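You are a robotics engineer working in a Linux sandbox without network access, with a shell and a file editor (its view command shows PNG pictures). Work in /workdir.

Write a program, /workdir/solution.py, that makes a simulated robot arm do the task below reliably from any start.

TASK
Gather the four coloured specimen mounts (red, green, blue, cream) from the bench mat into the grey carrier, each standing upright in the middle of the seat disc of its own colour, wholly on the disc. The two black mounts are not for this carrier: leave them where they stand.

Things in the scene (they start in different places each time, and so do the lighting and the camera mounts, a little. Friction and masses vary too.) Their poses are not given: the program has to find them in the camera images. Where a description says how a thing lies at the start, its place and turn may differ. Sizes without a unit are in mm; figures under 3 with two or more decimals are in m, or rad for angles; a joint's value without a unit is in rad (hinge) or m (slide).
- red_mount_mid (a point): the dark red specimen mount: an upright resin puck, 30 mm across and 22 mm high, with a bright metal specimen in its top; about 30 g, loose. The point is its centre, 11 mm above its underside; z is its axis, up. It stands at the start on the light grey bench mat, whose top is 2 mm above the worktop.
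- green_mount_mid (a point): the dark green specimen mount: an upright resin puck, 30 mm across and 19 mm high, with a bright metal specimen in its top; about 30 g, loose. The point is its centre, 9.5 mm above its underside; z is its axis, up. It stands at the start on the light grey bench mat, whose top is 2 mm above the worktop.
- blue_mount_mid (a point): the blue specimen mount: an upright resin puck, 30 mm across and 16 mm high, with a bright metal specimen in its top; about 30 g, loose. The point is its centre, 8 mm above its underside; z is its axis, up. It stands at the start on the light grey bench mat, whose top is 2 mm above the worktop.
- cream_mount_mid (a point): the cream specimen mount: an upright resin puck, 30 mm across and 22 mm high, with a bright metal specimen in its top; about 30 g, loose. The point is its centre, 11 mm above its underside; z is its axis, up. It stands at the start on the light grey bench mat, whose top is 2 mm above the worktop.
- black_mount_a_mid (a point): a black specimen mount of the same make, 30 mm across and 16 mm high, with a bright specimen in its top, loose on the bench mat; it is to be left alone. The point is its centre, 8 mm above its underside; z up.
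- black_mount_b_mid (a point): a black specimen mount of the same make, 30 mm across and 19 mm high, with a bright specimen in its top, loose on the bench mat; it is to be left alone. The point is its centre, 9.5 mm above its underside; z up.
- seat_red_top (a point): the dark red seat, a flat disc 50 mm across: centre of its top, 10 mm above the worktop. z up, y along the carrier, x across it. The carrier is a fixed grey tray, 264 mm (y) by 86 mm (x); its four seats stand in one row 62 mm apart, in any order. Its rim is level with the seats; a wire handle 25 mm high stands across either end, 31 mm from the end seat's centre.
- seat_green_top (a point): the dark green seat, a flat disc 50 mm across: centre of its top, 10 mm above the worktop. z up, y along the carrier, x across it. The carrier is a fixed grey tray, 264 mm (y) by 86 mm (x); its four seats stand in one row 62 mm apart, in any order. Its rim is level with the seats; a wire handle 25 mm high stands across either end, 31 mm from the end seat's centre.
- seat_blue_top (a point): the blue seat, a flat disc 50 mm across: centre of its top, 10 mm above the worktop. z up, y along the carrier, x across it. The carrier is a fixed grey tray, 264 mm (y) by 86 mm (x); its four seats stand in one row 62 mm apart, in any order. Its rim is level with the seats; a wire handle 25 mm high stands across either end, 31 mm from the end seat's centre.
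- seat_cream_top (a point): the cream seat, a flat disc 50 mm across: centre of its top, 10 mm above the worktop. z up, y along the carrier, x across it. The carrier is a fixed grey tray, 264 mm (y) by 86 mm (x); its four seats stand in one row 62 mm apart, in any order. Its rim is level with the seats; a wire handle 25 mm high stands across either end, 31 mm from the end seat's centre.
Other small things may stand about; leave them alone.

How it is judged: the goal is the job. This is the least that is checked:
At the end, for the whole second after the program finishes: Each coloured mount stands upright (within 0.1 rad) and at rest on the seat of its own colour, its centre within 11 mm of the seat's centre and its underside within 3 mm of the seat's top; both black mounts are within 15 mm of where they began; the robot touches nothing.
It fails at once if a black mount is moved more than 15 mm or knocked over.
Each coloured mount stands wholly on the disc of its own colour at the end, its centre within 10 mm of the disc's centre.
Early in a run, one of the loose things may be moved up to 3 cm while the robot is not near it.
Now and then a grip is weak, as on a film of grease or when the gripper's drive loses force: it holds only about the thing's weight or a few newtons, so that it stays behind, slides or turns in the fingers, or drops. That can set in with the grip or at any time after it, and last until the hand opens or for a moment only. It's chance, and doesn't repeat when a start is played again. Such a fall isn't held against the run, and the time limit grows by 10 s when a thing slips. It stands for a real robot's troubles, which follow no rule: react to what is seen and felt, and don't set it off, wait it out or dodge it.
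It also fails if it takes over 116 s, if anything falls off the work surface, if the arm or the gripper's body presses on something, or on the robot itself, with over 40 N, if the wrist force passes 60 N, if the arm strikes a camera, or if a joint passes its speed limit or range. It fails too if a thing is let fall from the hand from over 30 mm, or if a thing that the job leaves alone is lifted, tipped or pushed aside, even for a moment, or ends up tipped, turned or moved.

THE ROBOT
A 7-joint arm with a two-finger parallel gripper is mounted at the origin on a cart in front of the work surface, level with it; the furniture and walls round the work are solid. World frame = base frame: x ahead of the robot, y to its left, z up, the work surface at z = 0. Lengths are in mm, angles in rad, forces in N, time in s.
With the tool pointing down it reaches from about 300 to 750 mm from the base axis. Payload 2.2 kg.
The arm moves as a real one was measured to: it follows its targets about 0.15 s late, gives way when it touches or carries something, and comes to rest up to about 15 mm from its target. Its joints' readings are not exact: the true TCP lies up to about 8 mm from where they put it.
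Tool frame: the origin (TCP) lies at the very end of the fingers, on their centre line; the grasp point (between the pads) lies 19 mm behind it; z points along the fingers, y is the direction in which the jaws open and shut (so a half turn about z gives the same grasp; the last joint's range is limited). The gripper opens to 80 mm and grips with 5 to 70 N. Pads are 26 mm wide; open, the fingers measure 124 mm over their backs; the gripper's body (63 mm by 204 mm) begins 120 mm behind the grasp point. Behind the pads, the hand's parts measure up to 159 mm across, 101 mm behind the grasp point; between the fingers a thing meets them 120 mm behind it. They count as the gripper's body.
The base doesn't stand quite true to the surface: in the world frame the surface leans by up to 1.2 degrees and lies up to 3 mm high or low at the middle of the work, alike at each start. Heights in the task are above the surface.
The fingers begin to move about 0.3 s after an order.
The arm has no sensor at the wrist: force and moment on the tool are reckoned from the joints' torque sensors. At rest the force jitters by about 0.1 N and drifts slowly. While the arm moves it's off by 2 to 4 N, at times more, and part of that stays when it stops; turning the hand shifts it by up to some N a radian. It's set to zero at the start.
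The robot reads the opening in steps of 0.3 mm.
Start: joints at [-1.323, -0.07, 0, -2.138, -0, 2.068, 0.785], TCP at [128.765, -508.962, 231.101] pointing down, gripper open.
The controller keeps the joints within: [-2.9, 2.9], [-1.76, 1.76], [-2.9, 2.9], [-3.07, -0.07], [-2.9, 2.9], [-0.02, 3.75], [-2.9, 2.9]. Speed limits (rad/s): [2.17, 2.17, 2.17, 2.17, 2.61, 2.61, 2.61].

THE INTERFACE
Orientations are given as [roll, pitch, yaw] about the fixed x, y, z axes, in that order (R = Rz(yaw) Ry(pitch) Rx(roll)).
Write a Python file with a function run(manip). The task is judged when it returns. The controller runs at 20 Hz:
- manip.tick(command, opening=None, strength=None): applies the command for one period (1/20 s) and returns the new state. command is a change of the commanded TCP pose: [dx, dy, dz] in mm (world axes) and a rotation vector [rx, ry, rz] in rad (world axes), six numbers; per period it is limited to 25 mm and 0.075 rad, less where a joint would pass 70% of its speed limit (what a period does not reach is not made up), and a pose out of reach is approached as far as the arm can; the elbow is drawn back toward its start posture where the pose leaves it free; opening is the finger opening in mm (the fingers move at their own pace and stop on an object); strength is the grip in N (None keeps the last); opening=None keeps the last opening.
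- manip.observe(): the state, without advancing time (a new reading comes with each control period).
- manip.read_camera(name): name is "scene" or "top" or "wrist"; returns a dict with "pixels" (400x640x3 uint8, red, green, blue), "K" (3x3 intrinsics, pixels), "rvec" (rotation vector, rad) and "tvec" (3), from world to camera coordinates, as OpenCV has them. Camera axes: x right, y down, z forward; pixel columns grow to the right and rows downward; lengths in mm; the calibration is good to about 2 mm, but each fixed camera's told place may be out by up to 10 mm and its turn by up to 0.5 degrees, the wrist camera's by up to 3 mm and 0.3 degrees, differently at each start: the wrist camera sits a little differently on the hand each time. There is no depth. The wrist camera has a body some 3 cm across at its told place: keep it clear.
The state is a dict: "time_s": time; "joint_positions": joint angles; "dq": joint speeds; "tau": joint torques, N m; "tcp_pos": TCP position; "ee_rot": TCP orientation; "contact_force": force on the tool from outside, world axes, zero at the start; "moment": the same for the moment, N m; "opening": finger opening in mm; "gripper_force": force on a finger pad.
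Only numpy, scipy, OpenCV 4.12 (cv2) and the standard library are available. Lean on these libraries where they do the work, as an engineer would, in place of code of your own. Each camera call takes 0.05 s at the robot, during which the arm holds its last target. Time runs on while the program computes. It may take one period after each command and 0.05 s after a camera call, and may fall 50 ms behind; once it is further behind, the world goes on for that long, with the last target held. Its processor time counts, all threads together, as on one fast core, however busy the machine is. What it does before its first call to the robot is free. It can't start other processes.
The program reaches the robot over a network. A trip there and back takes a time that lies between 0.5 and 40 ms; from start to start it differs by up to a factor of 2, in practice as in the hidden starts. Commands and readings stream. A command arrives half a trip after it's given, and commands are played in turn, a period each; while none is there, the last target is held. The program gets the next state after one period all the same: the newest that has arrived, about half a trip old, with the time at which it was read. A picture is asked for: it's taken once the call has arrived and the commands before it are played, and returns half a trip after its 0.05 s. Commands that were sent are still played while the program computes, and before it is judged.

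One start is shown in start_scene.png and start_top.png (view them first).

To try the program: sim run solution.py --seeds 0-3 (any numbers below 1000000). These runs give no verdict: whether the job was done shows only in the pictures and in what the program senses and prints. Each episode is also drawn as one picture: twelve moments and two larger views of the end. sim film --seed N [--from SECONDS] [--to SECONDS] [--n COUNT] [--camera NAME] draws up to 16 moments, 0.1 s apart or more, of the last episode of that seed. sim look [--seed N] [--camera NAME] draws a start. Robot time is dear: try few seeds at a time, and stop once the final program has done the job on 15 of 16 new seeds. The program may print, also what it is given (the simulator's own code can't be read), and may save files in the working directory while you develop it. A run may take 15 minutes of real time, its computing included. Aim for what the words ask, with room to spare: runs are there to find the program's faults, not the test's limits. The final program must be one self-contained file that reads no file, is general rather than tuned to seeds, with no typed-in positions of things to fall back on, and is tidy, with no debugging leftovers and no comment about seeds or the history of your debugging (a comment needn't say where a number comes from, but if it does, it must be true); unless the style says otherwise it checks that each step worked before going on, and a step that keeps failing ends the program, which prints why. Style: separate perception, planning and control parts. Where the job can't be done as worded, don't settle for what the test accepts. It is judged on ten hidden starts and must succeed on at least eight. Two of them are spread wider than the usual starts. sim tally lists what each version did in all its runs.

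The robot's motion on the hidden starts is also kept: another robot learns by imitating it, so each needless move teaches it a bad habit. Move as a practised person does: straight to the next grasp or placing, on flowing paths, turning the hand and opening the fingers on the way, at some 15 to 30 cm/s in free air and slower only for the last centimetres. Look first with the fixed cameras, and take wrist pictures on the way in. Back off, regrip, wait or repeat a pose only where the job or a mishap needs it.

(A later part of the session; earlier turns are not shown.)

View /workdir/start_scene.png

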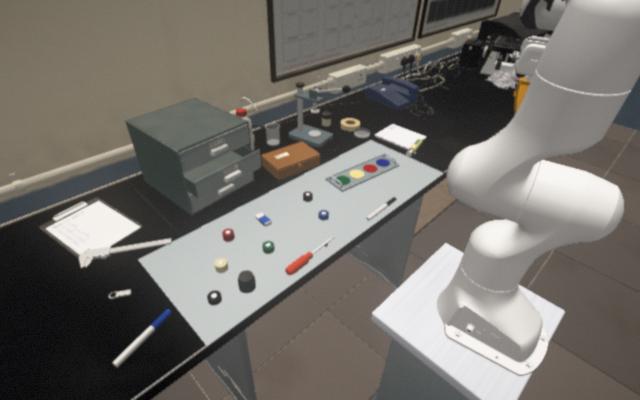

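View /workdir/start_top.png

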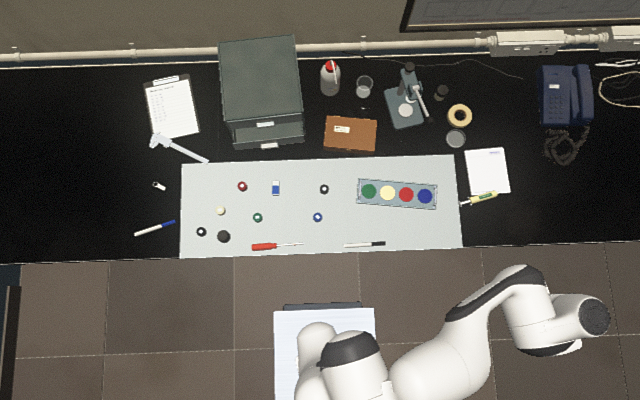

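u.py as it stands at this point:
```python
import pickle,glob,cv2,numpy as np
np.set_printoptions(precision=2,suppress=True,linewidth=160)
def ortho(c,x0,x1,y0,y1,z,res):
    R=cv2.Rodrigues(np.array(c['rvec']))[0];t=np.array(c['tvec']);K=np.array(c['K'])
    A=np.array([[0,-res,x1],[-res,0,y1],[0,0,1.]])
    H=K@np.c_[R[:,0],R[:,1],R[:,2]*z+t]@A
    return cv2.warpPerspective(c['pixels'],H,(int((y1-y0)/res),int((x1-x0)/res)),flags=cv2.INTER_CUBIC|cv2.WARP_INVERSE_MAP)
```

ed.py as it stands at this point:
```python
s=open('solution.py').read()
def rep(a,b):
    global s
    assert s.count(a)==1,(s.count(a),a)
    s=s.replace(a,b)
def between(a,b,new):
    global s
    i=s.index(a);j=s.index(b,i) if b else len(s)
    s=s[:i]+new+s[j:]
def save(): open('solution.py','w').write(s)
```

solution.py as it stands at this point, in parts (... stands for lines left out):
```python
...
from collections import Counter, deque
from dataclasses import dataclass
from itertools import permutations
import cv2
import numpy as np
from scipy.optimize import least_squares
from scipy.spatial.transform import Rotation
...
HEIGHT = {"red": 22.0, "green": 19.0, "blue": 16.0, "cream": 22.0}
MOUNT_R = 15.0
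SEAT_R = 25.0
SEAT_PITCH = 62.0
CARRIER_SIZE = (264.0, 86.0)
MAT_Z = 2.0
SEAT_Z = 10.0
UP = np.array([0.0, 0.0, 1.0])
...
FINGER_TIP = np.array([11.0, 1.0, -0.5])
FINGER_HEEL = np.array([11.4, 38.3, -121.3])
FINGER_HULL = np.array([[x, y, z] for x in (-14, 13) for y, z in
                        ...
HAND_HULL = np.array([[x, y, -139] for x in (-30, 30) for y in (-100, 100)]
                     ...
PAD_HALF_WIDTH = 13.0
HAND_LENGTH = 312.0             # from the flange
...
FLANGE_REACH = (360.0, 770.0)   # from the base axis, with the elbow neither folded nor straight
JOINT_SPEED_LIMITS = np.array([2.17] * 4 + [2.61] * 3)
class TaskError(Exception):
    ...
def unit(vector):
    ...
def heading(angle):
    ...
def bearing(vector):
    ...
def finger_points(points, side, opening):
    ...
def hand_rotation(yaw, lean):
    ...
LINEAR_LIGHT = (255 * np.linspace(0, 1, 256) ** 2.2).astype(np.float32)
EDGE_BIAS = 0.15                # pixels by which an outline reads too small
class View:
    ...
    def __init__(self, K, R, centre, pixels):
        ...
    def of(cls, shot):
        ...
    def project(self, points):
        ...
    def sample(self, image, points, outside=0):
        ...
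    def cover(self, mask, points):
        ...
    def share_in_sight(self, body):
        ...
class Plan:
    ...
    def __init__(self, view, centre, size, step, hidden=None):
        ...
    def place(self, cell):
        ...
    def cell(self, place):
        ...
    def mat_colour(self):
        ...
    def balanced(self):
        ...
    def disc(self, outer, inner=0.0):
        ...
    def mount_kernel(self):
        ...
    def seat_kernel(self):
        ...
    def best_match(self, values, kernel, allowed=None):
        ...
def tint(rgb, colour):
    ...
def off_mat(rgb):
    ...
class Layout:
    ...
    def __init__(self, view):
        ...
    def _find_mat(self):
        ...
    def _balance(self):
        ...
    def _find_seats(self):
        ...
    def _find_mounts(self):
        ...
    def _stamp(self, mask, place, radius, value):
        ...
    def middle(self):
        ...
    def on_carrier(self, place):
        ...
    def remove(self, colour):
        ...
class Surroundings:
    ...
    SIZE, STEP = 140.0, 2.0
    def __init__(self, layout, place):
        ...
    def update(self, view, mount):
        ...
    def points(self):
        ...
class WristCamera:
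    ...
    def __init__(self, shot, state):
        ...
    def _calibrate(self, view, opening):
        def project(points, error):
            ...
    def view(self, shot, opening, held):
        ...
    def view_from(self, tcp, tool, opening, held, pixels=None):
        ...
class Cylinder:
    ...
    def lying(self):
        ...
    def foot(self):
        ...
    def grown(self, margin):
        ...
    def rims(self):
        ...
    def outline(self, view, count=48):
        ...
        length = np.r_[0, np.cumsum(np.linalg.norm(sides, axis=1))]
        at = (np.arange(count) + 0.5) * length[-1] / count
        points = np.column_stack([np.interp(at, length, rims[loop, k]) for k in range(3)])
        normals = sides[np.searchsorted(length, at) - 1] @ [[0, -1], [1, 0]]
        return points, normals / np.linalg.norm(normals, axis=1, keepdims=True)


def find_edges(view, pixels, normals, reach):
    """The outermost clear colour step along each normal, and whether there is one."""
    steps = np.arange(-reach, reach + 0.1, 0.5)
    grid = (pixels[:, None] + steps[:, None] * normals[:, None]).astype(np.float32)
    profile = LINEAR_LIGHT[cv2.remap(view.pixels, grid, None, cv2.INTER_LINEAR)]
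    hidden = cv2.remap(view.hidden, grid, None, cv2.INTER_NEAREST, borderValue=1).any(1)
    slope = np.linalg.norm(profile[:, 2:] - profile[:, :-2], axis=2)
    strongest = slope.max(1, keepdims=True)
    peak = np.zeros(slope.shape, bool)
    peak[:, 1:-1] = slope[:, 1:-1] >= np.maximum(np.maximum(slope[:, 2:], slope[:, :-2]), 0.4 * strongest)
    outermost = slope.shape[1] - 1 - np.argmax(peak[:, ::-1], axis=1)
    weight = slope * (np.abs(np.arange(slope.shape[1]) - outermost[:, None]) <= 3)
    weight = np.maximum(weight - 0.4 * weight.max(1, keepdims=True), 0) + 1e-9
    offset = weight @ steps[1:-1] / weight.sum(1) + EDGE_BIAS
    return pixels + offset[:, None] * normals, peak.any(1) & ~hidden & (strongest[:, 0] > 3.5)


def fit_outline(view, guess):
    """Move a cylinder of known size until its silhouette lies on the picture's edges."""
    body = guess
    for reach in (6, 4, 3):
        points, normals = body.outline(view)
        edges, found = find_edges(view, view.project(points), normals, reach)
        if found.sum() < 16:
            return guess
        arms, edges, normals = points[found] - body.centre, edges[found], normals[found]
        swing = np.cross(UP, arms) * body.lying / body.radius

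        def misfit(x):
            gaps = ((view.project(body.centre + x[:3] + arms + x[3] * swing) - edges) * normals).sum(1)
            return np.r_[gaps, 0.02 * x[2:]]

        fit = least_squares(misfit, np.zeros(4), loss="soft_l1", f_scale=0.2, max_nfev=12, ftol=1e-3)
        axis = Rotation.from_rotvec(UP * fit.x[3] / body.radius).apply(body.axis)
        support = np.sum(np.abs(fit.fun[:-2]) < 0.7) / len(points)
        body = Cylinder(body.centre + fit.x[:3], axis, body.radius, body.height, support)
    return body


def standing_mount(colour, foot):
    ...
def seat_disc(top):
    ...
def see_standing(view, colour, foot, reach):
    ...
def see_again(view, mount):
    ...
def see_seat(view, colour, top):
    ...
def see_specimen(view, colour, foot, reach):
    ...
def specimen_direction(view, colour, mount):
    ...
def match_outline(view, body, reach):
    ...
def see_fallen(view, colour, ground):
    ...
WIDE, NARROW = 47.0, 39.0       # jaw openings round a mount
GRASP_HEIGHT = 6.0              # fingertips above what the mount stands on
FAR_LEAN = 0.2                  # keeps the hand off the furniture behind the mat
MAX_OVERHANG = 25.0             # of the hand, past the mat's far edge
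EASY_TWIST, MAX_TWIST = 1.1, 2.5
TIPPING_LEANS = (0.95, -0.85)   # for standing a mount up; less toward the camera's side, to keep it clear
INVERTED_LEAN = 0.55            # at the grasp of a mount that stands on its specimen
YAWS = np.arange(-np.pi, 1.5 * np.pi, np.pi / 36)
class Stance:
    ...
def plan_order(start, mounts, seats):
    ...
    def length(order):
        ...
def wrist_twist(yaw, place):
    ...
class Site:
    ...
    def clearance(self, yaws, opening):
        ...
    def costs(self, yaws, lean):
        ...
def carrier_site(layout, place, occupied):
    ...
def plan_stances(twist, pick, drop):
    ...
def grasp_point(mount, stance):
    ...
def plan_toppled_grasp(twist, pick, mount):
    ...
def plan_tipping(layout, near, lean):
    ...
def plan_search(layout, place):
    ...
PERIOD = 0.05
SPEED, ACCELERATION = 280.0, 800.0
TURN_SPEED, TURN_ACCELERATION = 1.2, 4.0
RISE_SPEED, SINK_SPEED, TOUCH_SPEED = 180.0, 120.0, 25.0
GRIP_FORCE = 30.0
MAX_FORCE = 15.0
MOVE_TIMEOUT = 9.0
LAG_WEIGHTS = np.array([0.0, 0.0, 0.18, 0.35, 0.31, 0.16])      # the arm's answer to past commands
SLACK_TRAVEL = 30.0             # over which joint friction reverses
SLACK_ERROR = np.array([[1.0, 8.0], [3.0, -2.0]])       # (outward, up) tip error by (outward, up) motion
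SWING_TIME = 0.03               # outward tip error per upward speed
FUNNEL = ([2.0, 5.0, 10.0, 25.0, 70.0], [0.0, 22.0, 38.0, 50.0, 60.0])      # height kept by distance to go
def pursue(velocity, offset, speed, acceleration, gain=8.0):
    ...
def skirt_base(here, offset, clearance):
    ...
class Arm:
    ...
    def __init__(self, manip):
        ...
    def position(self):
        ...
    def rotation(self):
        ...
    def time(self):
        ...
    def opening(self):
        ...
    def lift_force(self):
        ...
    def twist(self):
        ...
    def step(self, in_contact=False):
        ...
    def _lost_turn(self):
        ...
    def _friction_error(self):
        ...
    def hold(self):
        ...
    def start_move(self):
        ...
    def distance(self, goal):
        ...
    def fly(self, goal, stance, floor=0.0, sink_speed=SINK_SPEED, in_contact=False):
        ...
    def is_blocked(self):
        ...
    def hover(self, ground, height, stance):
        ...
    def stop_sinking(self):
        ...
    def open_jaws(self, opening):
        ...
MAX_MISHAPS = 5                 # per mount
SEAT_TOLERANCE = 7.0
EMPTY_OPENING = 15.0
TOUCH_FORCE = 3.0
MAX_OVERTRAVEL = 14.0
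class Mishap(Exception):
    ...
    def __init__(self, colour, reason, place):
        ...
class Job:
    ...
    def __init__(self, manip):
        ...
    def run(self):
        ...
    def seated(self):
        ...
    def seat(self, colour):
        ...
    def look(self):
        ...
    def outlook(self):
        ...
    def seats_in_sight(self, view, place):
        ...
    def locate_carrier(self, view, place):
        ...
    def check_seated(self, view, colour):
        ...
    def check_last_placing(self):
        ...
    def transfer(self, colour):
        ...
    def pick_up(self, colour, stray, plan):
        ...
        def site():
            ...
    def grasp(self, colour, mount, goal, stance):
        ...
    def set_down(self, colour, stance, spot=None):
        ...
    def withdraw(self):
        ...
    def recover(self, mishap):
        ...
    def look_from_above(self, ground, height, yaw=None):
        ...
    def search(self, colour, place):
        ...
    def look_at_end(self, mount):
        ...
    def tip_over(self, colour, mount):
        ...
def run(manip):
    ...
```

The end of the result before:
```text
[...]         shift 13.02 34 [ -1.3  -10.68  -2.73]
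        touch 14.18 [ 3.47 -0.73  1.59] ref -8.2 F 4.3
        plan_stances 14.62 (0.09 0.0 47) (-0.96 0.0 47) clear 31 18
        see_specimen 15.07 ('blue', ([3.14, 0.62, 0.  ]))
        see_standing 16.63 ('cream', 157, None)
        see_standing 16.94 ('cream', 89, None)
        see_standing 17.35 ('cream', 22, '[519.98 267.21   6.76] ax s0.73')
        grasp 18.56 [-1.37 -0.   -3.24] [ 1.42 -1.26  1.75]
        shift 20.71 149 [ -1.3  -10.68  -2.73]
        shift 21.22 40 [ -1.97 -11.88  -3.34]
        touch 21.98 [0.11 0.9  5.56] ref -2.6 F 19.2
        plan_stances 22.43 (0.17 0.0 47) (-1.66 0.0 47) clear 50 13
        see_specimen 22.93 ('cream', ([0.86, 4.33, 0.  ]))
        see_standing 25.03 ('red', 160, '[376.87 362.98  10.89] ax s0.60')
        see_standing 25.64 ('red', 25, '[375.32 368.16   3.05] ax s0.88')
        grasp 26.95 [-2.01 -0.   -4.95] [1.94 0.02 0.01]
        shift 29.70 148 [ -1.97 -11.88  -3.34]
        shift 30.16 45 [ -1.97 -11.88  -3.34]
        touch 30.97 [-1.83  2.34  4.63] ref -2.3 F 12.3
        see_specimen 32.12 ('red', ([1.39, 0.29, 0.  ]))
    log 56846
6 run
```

```bash
cd /workdir; cat > t_c.py <<'E'
from u import *
from solution import *
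O=[]
for k,T,sh in ((56846,(6.83,7.33,16.94,17.35,30.16),[-2,-11,-2]),(66233,(4.67,10.63),[15,-7,2]),(77324,(13.03,15.76),[1,-16,0])):
    L,P=pickle.load(open(f'data/r_{k}.pkl','rb'))
    l=Layout(View.of(P[0][2]));w=WristCamera(P[1][2],P[1][1]);print(w.error)
    for t in T:
        p=min(P,key=lambda p:abs(p[1]['time_s']-t-.05));v=w.view(p[2],p[1]['opening'],None)
        O.append(v.pixels)
        for c in HEIGHT:
            s=seat_disc(l.seats[c]+sh)
            if v.share_in_sight(s)>.8:
                f=fit_outline(v,s);print(k,t,c,f.centre-l.seats[c],'%.2f'%f.support,see_seat(v,c,s.centre))
cv2.imwrite('m.png',np.vstack([np.hstack(O[i:i+3]) for i in (0,3,6)])[...,::-1])
E
python3 t_c.py
```

View /workdir/m.png

```text
[-0.54  2.68  2.14 -0.   -0.   -0.  ]
56846 6.83 green [ 0.73 -8.19  0.9 ] 0.33 None
56846 7.33 green [  0.72 -12.94   8.69] 0.40 None
56846 7.33 blue [  0.27 -11.58  -1.68] 0.50 None
56846 30.16 red [ -0.66 -11.78  -2.25] 0.73 [ 454.95 -381.19    9.26]
[ 2.14 -0.46 -0.78 -0.    0.   -0.  ]
66233 4.67 cream [15.4  -6.7   7.76] 0.29 None
66233 10.63 red [15.9  -7.29  7.57] 0.46 None
66233 10.63 green [14.74 -5.09  9.07] 0.38 None
66233 10.63 cream [17.25 -8.49  4.48] 0.56 [ 565.16 -136.13   14.53]
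[ 1.35 -0.24  0.91 -0.    0.    0.  ]
77324 13.03 red [  1.61 -15.68  -2.22] 1.00 [ 485.61 -259.95    7.85]
77324 13.03 blue [  0.61 -14.52   3.15] 1.00 [ 504.74 -381.15   13.15]
77324 13.03 cream [  0.4  -17.02  -5.43] 1.00 [ 494.45 -322.47    4.56]
77324 15.76 green [  3.65 -13.35   2.07] 0.73 [ 477.61 -196.36   12.19]
```

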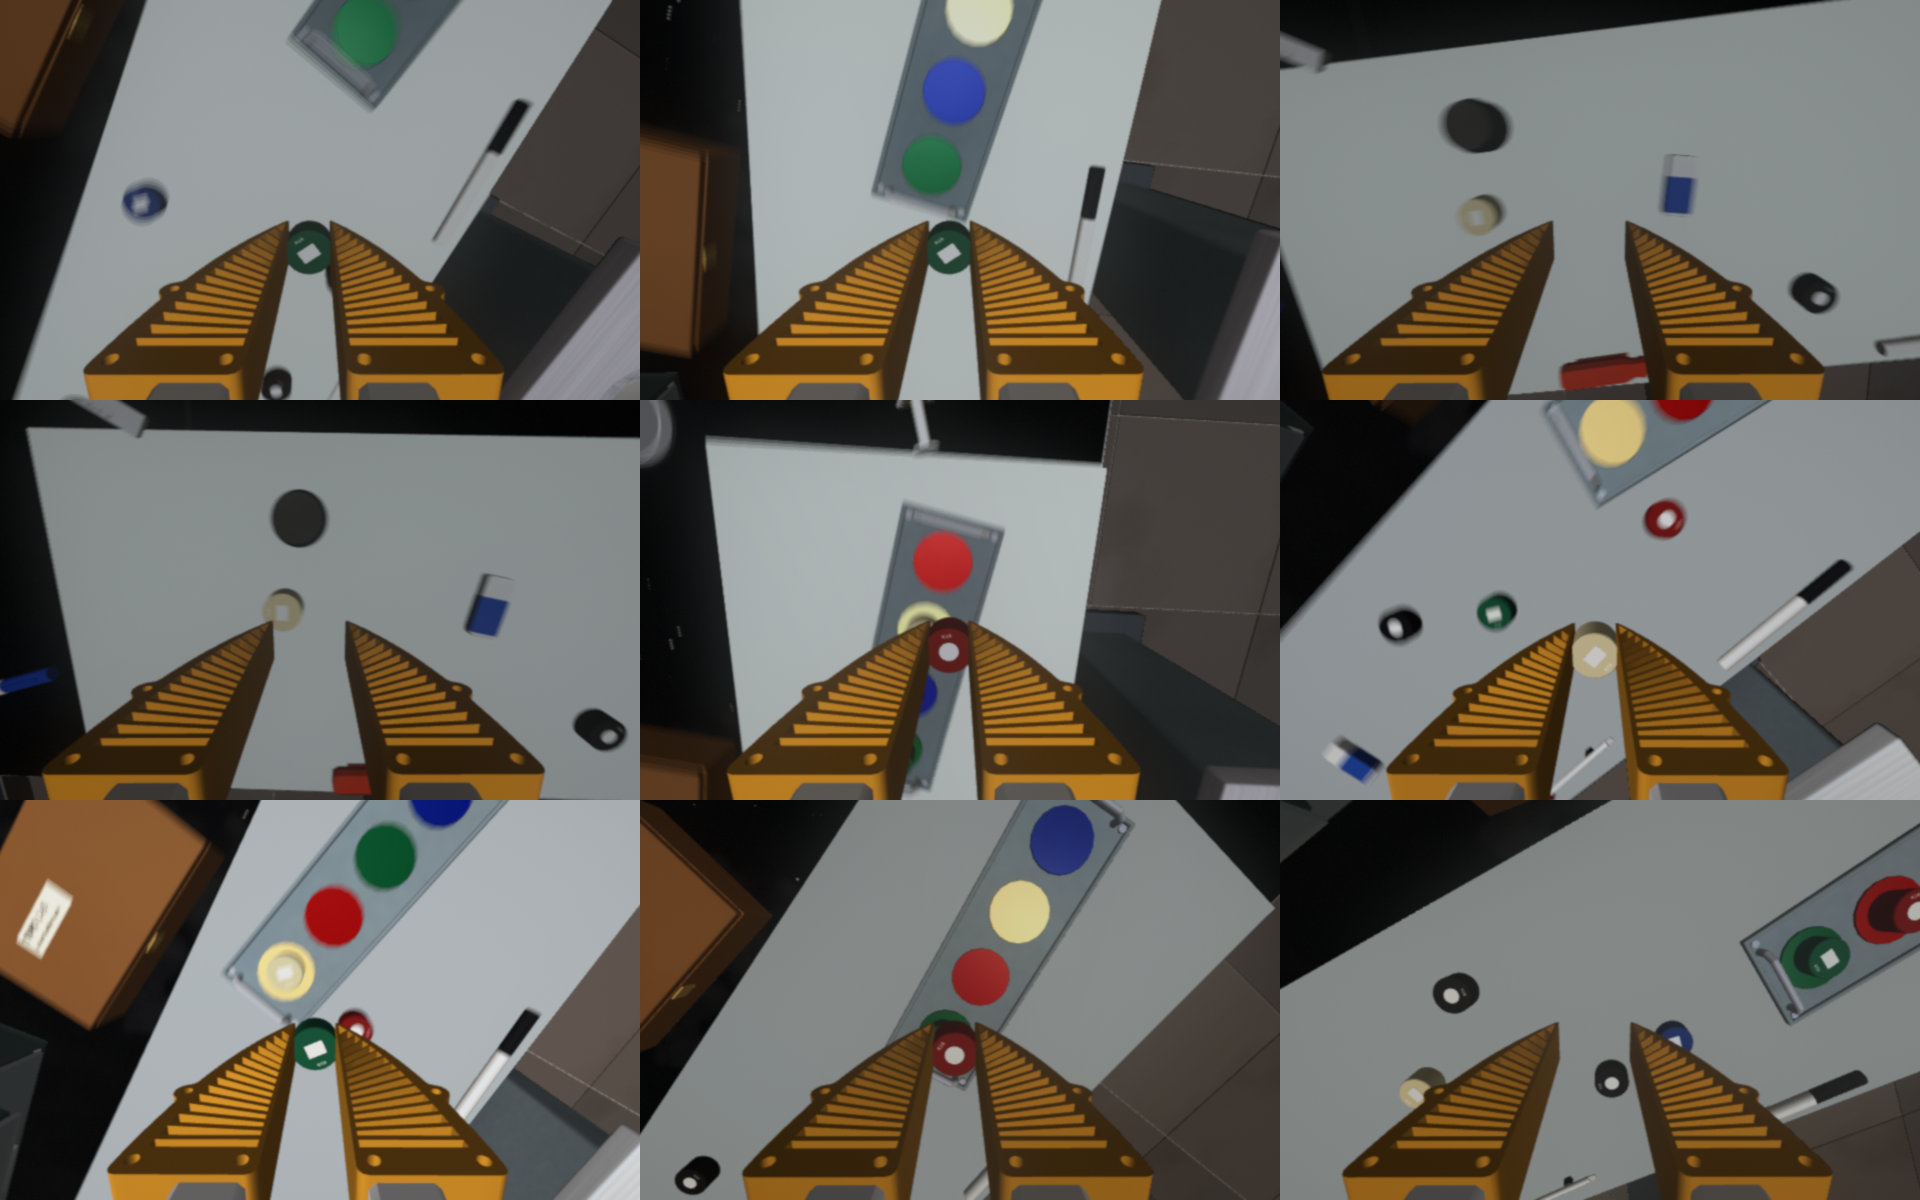

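```bash
cd /workdir; cp solution.py old.py; python3 - <<'E'
from ed import *
between("def find_edges(","def fit_outline",'''def find_edges(view, pixels, normals, reach):
    """The middle of the outermost colour step along each normal, however blurred, and whether there is one."""
    steps = np.arange(-reach, reach + 0.1, 0.5)
    grid = (pixels[:, None] + steps[:, None] * normals[:, None]).astype(np.float32)
    profile = LINEAR_LIGHT[cv2.remap(view.pixels, grid, None, cv2.INTER_LINEAR)]
    hidden = cv2.remap(view.hidden, grid, None, cv2.INTER_NEAREST, borderValue=1)[:, 2:-2] > 0
    slope = np.linalg.norm(profile[:, 4:] - profile[:, :-4], axis=2) * ~hidden
    strongest = slope.max(1, keepdims=True)
    weight = np.maximum(slope - 0.35 * strongest, 0)
    runs = np.cumsum(weight[:, ::-1] == 0, axis=1)[:, ::-1]
    outermost = np.where(weight > 0.2 * strongest, runs, len(steps)).min(1, keepdims=True)
    weight = weight * (runs == outermost)
    cut_off = ((weight > 0) & (cv2.dilate(hidden.view(np.uint8), np.ones((1, 3), np.uint8)) > 0)).any(1)
    offset = weight @ steps[2:-2] / (weight.sum(1) + 1e-9) + EDGE_BIAS
    found = (strongest[:, 0] > 5) & ~cut_off & ~hidden[:, hidden.shape[1] // 2]
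    return pixels + offset[:, None] * normals, found


''')
rep("for reach in (6, 4, 3):","for reach in (8, 7, 7):")
rep("np.abs(fit.fun[:-2]) < 0.7","np.abs(fit.fun[:-2]) < 0.8")
save()
E
cat > t_e.py <<'E'
from u import *
import solution as N, old as O,os
K=[34793,66233,78211,92900,77324,56846]
for k in K:
    L,P=pickle.load(open(f'data/r_{k}.pkl','rb'))
    l=N.Layout(N.View.of(P[0][2]));w=N.WristCamera(P[1][2],P[1][1]);print('==',k)
    T=np.array([s['time_s'] for _,_,s in L]);X=np.array([s['tcp_pos'] for _,_,s in L])
    done=set()
    for n,s,c in P[2:-2]:
        v=w.view(c,s['opening'],None);i=np.searchsorted(T,s['time_s']);vel=(X[min(i,len(T)-1)]-X[i-1])/(T[min(i,len(T)-1)]-T[i-1]+1e-9)
        for col in N.HEIGHT:
          if s['opening']>40 and np.linalg.norm((s['tcp_pos']-l.mounts[col])[:2])<190:
            if v.share_in_sight(N.standing_mount(col,l.mounts[col]))>.7:
              a,b=[M.see_standing(v,col,l.mounts[col],55) for M in (O,N)]
              if a or b: print('  m',col,'%.1f'%s['time_s'],vel.round(),*['-' if m is None else '%s %.2f'%(m.foot.round(1),m.support) for m in (a,b)])
        if s['opening']<40 and k in (56846,66233,77324):
          o=[]
          for col in N.HEIGHT:
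            if v.share_in_sight(N.seat_disc(l.seats[col]+[0,-10,0]))>.85:
              a=N.see_seat(v,col,l.seats[col]);o.append((col,None if a is None else (a-l.seats[col]).round(1)))
          print('     s','%.1f'%s['time_s'],vel.round(),o)
E
python3 t_e.py | sed 's/array//g'
```

```text
== 34793
  m red 2.7 [109. 253. -59.] [439.5 -12.3   7.4] 1.00 [439.5 -12.3   7.5] 1.00
  m blue 2.7 [109. 253. -59.] [481.8  60.9   5.3] 1.00 [481.8  60.9   5.3] 1.00
  m cream 2.7 [109. 253. -59.] [473.1 151.5  -4.9] 0.96 [473.1 151.9  -5.6] 0.94
  m red 3.4 [ 62.  68. -65.] [438.9 -12.3   0.3] 0.92 [438.9 -12.3   0.3] 1.00
  m blue 3.4 [ 62.  68. -65.] [482.9  63.3   3.6] 1.00 [482.9  63.3   3.6] 1.00
  m cream 3.4 [ 62.  68. -65.] [473.1 149.5  -1.5] 0.88 [473.  149.5  -1.9] 0.85
  m red 10.1 [-13.  45. -22.] [439.8 -12.4   3. ] 0.83 [439.8 -12.4   2.9] 0.85
  m blue 10.1 [-13.  45. -22.] [482.4  62.3   1.9] 1.00 [482.4  62.3   1.8] 1.00
  m blue 15.7 [  1.  46. -35.] [483.3  62.6   3.9] 0.79 [483.3  62.6   3.8] 0.81
  m green 22.2 [ 19.  65. -49.] [517.  320.2   6.2] 0.79 [517.  320.2   6.2] 0.79
== 66233
  m red 2.2 [123. 240. -94.] [ 485.4 -119.1    6. ] 0.73 [ 486.2 -118.5    2.9] 1.00
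  m cream 2.2 [123. 240. -94.] [454.1  11.1  -4. ] 0.90 [454.4  12.1  -5.6] 0.92
  m red 2.9 [ 66.  58. -65.] [ 487.5 -117.5    3.3] 0.94 [ 487.5 -117.5    3.4] 1.00
  m green 2.9 [ 66.  58. -65.] [527.   38.7   2.1] 1.00 [527.   38.7   2.1] 1.00
  m cream 2.9 [ 66.  58. -65.] [454.1  10.   -2.7] 0.67 [454.   10.4  -3.7] 0.81
     s 4.7 [ 114. -210.   97.] [('cream', ([17.6, -9.1, -1.1]))]
     s 5.2 [ 104. -136.  -42.] [('red', ([15.8, -6.8,  2.3])), ('cream', ([18.1, -7.1, -0. ]))]
  m red 7.7 [-38. 225.   3.] [ 488.2 -117.6    3.9] 1.00 [ 488.2 -117.7    4. ] 1.00
  m red 8.3 [-30.  74. -26.] [ 488.  -117.5    3.3] 1.00 [ 488.  -117.4    3.3] 1.00
  m green 8.3 [-30.  74. -26.] [526.9  39.1   3.7] 1.00 [526.9  39.1   3.7] 1.00
     s 10.7 [  20. -256.    2.] [('red', ([15.7, -7.5,  3.3])), ('green', ([14.4, -6.2,  4.4])), ('cream', ([17.3, -7.8,  0.7]))]
     s 11.2 [  18. -176.  -29.] [('green', ([14.6, -7.2,  1.5])), ('blue', ([13.4, -6.4,  2.8]))]
  m red 13.4 [-47. 120.  33.] [ 486.2 -116.8   -0.1] 1.00 [ 486.2 -116.7   -0.2] 1.00
  m red 14.0 [-56.  74. -25.] [ 486.8 -119.     3.2] 1.00 [ 486.8 -119.1    3.2] 1.00
     s 15.3 [-1. -3. -0.] [('red', ([15.6, -4.5,  0.9])), ('cream', ([17.3, -4. , -2.3]))]
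     s 16.2 [ 110. -107.  -64.] [('red', ([16.5, -7. ,  1.9])), ('green', ([15.3, -6.2,  2.4])), ('blue', ([14.3, -4.6,  4.4]))]
  m blue 19.5 [ 41. 268.  -9.] [610.  318.5   7.6] 0.90 [609.7 322.    2.7] 1.00
  m blue 20.3 [ 35.  30. -69.] [610.4 319.2   8.9] 0.90 [610.4 319.2   8.8] 0.92
     s 23.8 [ -49. -254.   14.] [('red', ([16.1, -7.2,  2.1])), ('green', ([14.6, -6.2,  3.4])), ('blue', ([13.3, -4.3,  5.4]))]
     s 24.3 [  -0. -154.  -41.] [('blue', ([14.1, -6.3,  3.2]))]
== 78211
  m red 2.8 [ 68. 276. -55.] [432.  185.8   0.7] 1.00 [432.  185.7   0.8] 1.00
  m green 2.8 [ 68. 276. -55.] [ 472.9 -112.8    2.2] 1.00 [ 472.9 -112.8    2.1] 1.00
  m cream 2.8 [ 68. 276. -55.] [454.6  -7.1   5.6] 1.00 [454.7  -7.5   3.3] 0.98
  m red 3.4 [ 45.  90. -62.] [432.8 186.5   4.1] 0.88 [432.8 186.5   4.1] 0.88
  m blue 3.4 [ 45.  90. -62.] [557.3 276.7   2.5] 0.98 [557.3 276.8   2.5] 1.00
  m cream 3.4 [ 45.  90. -62.] [454.7  -7.9  -0.5] 0.88 [454.6  -8.1  -0.8] 0.96
  m green 7.8 [-48.  26. 122.] [ 475.3 -111.4    1.9] 1.00 [ 475.2 -111.4    1.8] 1.00
  m green 8.6 [-93.  43. -28.] [ 474.6 -111.3    4.8] 1.00 [ 474.6 -111.3    4.7] 1.00
  m cream 8.6 [-93.  43. -28.] [456.1  -6.5   0.7] 0.75 [456.1  -6.5   0.8] 0.77
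  m blue 14.5 [ 17.  58. -46.] [557.9 276.9   5.8] 0.88 [557.8 276.9   5.7] 0.92
  m green 19.7 [-50.  50. 115.] [ 473.4 -111.    -0.9] 0.98 [ 473.5 -111.    -0.9] 1.00
  m green 19.8 [-50.  50. 115.] [ 473.7 -111.3   -0.6] 1.00 [ 473.7 -111.3   -0.6] 1.00
== 92900
  m red 3.5 [ 55. 272. -47.] [486.9 197.7   5.6] 1.00 [486.9 197.7   5.5] 1.00
  m blue 3.5 [ 55. 272. -47.] [439.9 386.6   1.7] 1.00 [439.9 386.7   1.5] 1.00
  m cream 3.5 [ 55. 272. -47.] [497.9 281.8   4.3] 0.98 [498.5 282.5  -1. ] 0.92
  m red 4.1 [ 35. 119. -68.] [486.9 196.3   1.4] 0.90 [486.9 196.3   1.4] 1.00
  m green 4.1 [ 35. 119. -68.] [537.2 356.6   4.6] 1.00 [537.2 356.5   4.5] 1.00
  m blue 4.1 [ 35. 119. -68.] [440.3 387.9   4.6] 1.00 [440.3 387.9   4.5] 1.00
  m cream 4.1 [ 35. 119. -68.] [498.1 282.3   2.3] 0.92 [498.  282.    1.6] 0.88
  m red 11.5 [ 28. 270.  -3.] [488.4 197.7   5.4] 1.00 [488.3 197.7   5.4] 1.00
  m green 11.5 [ 28. 270.  -3.] [537.2 357.8   1.6] 0.96 [537.2 357.9   1.6] 0.98
  m red 12.1 [ 38.  93. -56.] [486.6 198.    2.3] 1.00 [486.5 198.    2.3] 1.00
  m green 12.1 [ 38.  93. -56.] [538.1 356.6   6.9] 0.88 [538.1 356.6   6.8] 0.88
  m red 19.1 [ 16.  44. -36.] [487.8 197.8   5. ] 0.94 [487.8 197.8   4.9] 1.00
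  m red 25.9 [ 11. 269.  -9.] [497.7 284.3  -0.5] 0.94 [497.6 284.6  -1. ] 0.96
  m cream 25.9 [ 11. 269.  -9.] [497.7 284.3  -0.5] 0.94 [497.6 284.6  -1. ] 0.96
  m red 26.5 [ 31.  82. -64.] [498.5 283.    4. ] 0.88 [498.3 283.1   3.3] 0.88
== 77324
  m red 3.3 [116. 256. -52.] [500.4  44.8   4.7] 1.00 [500.4  44.8   4.7] 1.00
  m green 3.3 [116. 256. -52.] [537.4 271.9   3.9] 1.00 [537.4 272.    3.7] 1.00
  m cream 3.3 [116. 256. -52.] [534.8 138.5  -9.4] 1.00 [534.8 138.5  -9.5] 0.98
  m green 3.8 [ 69.  88. -72.] [538.2 272.7   6.7] 1.00 [538.2 272.7   6.6] 1.00
  m cream 3.8 [ 69.  88. -72.] [534.2 138.   -0.3] 0.85 [534.1 137.9  -0.5] 0.88
     s 6.9 [ -46. -266.    2.] [('green', ([  3.7, -13.6,   3.5]))]
     s 7.3 [ -11. -162.  -13.] [('red', ([  1.9, -16.2,  -2.9])), ('green', ([  3.1, -15.9,   1.1]))]
  m blue 9.1 [ -5.  98. 111.] [462.  -72.1  -1. ] 1.00 [462.  -72.   -1.1] 1.00
  m red 10.3 [-10.  36. -40.] [501.2  43.6   5.2] 0.81 [501.1  43.6   5.1] 0.81
  m blue 10.3 [-10.  36. -40.] [462.1 -72.5   2.4] 1.00 [462.1 -72.5   2.3] 1.00
     s 12.6 [ -12. -253.   18.] [('red', ([  1.5, -16.3,  -2.2])), ('green', ([  3.6, -14.6,   2.8]))]
     s 13.1 [   8. -158.  -38.] [('red', ([  1.6, -15.7,  -2.3])), ('blue', ([  0.5, -15. ,   2.3])), ('cream', ([  0.4, -17. ,  -5.5]))]
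  m cream 15.8 [  7. 269.   2.] [519.6 148.6  -3.8] 0.60 -
  m cream 16.5 [ 21.  75. -53.] [519.9 144.2  -0.3] 0.75 [519.9 144.2  -0.3] 0.75
     s 19.4 [  -8. -267.   -6.] [('red', ([  0.7, -16.5,  -3.8])), ('blue', ([  0.9, -12.8,   4.5])), ('cream', ([ -0.5, -18.5,  -5.7]))]
     s 19.9 [  -0. -154.  -36.] [('blue', ([  0.3, -16.1,   1. ])), ('cream', ([ -0.2, -16. ,  -5.5]))]
     s 25.4 [  46. -268.  -14.] [('red', ([  1.8, -16. ,  -0.9])), ('blue', ([  0.4, -15.6,   2. ])), ('cream', ([  0.7, -16.8,  -5.3]))]
     s 25.9 [  28. -176.  -27.] [('blue', ([  0.4, -16.9,   2. ]))]
== 56846
  m green 3.4 [ 78. 259. -50.] [461.2 276.9  10.5] 0.69 [460.5 280.9   2.5] 1.00
  m cream 3.4 [ 78. 259. -50.] - [519.  268.2   2.6] 1.00
  m green 3.9 [ 44.  92. -61.] [461.4 280.    4.6] 0.94 [461.3 280.1   4.4] 0.96
  m cream 3.9 [ 44.  92. -61.] [519.1 266.4   9.5] 0.81 [519.1 266.8   6.4] 1.00
     s 6.9 [  -8. -262.   18.] []
     s 7.4 [  22. -149.  -43.] [('green', ([  1.3, -11.4,   0.6])), ('blue', ([  0.5, -12. ,  -7.3]))]
     s 12.6 [-127. -237.    5.] [('red', ([ -3.5, -12. ,  -2.9])), ('green', ([  0.1, -10.6,   0.7])), ('blue', ([ -2.1, -12.1,  -3.4])), ('cream', ([ -3.6, -13.6,  -5.2]))]
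     s 13.1 [ -68. -132.  -10.] [('red', ([ -2.4, -12.3,  -5.7])), ('blue', ([ -0.6, -10.5,  -6.2])), ('cream', ([ -1.5, -11.6,  -5.8]))]
  m cream 16.7 [ 16. 274. -13.] - [518.  270.3   1.9] 1.00
  m cream 17.0 [ 16. 242.   1.] - [518.9 268.6   4.3] 1.00
  m cream 17.4 [ 16. 103. -47.] [519.9 267.2   6.7] 0.77 [519.8 267.3   5.9] 0.83
     s 20.8 [ -25. -262.    7.] [('red', ([ -4.1, -14.7,  -4.2])), ('green', ([  0.1, -12.7,   0.5])), ('blue', ([ -2.1, -13.8,  -4.8])), ('cream', ([ -3.3, -14.6,  -5.7]))]
     s 21.3 [  -0. -156.  -40.] [('red', ([ -3. , -12.5,  -6.4])), ('cream', ([ -1.7, -11.5,  -5.6]))]
  m red 25.1 [-44. 279.  -3.] - [373.9 369.3   1.3] 1.00
  m red 25.7 [  3. 104. -56.] [375.3 368.2   3.1] 0.88 [375.2 368.2   2.6] 0.88
     s 29.8 [  45. -283.   -5.] [('blue', ([  1.3, -13.2,  -0.9])), ('cream', ([  0.2, -13.2,  -0.7]))]
     s 30.2 [  10. -182.  -27.] [('red', ([ -0.4, -11.5,  -5.1]))]
```

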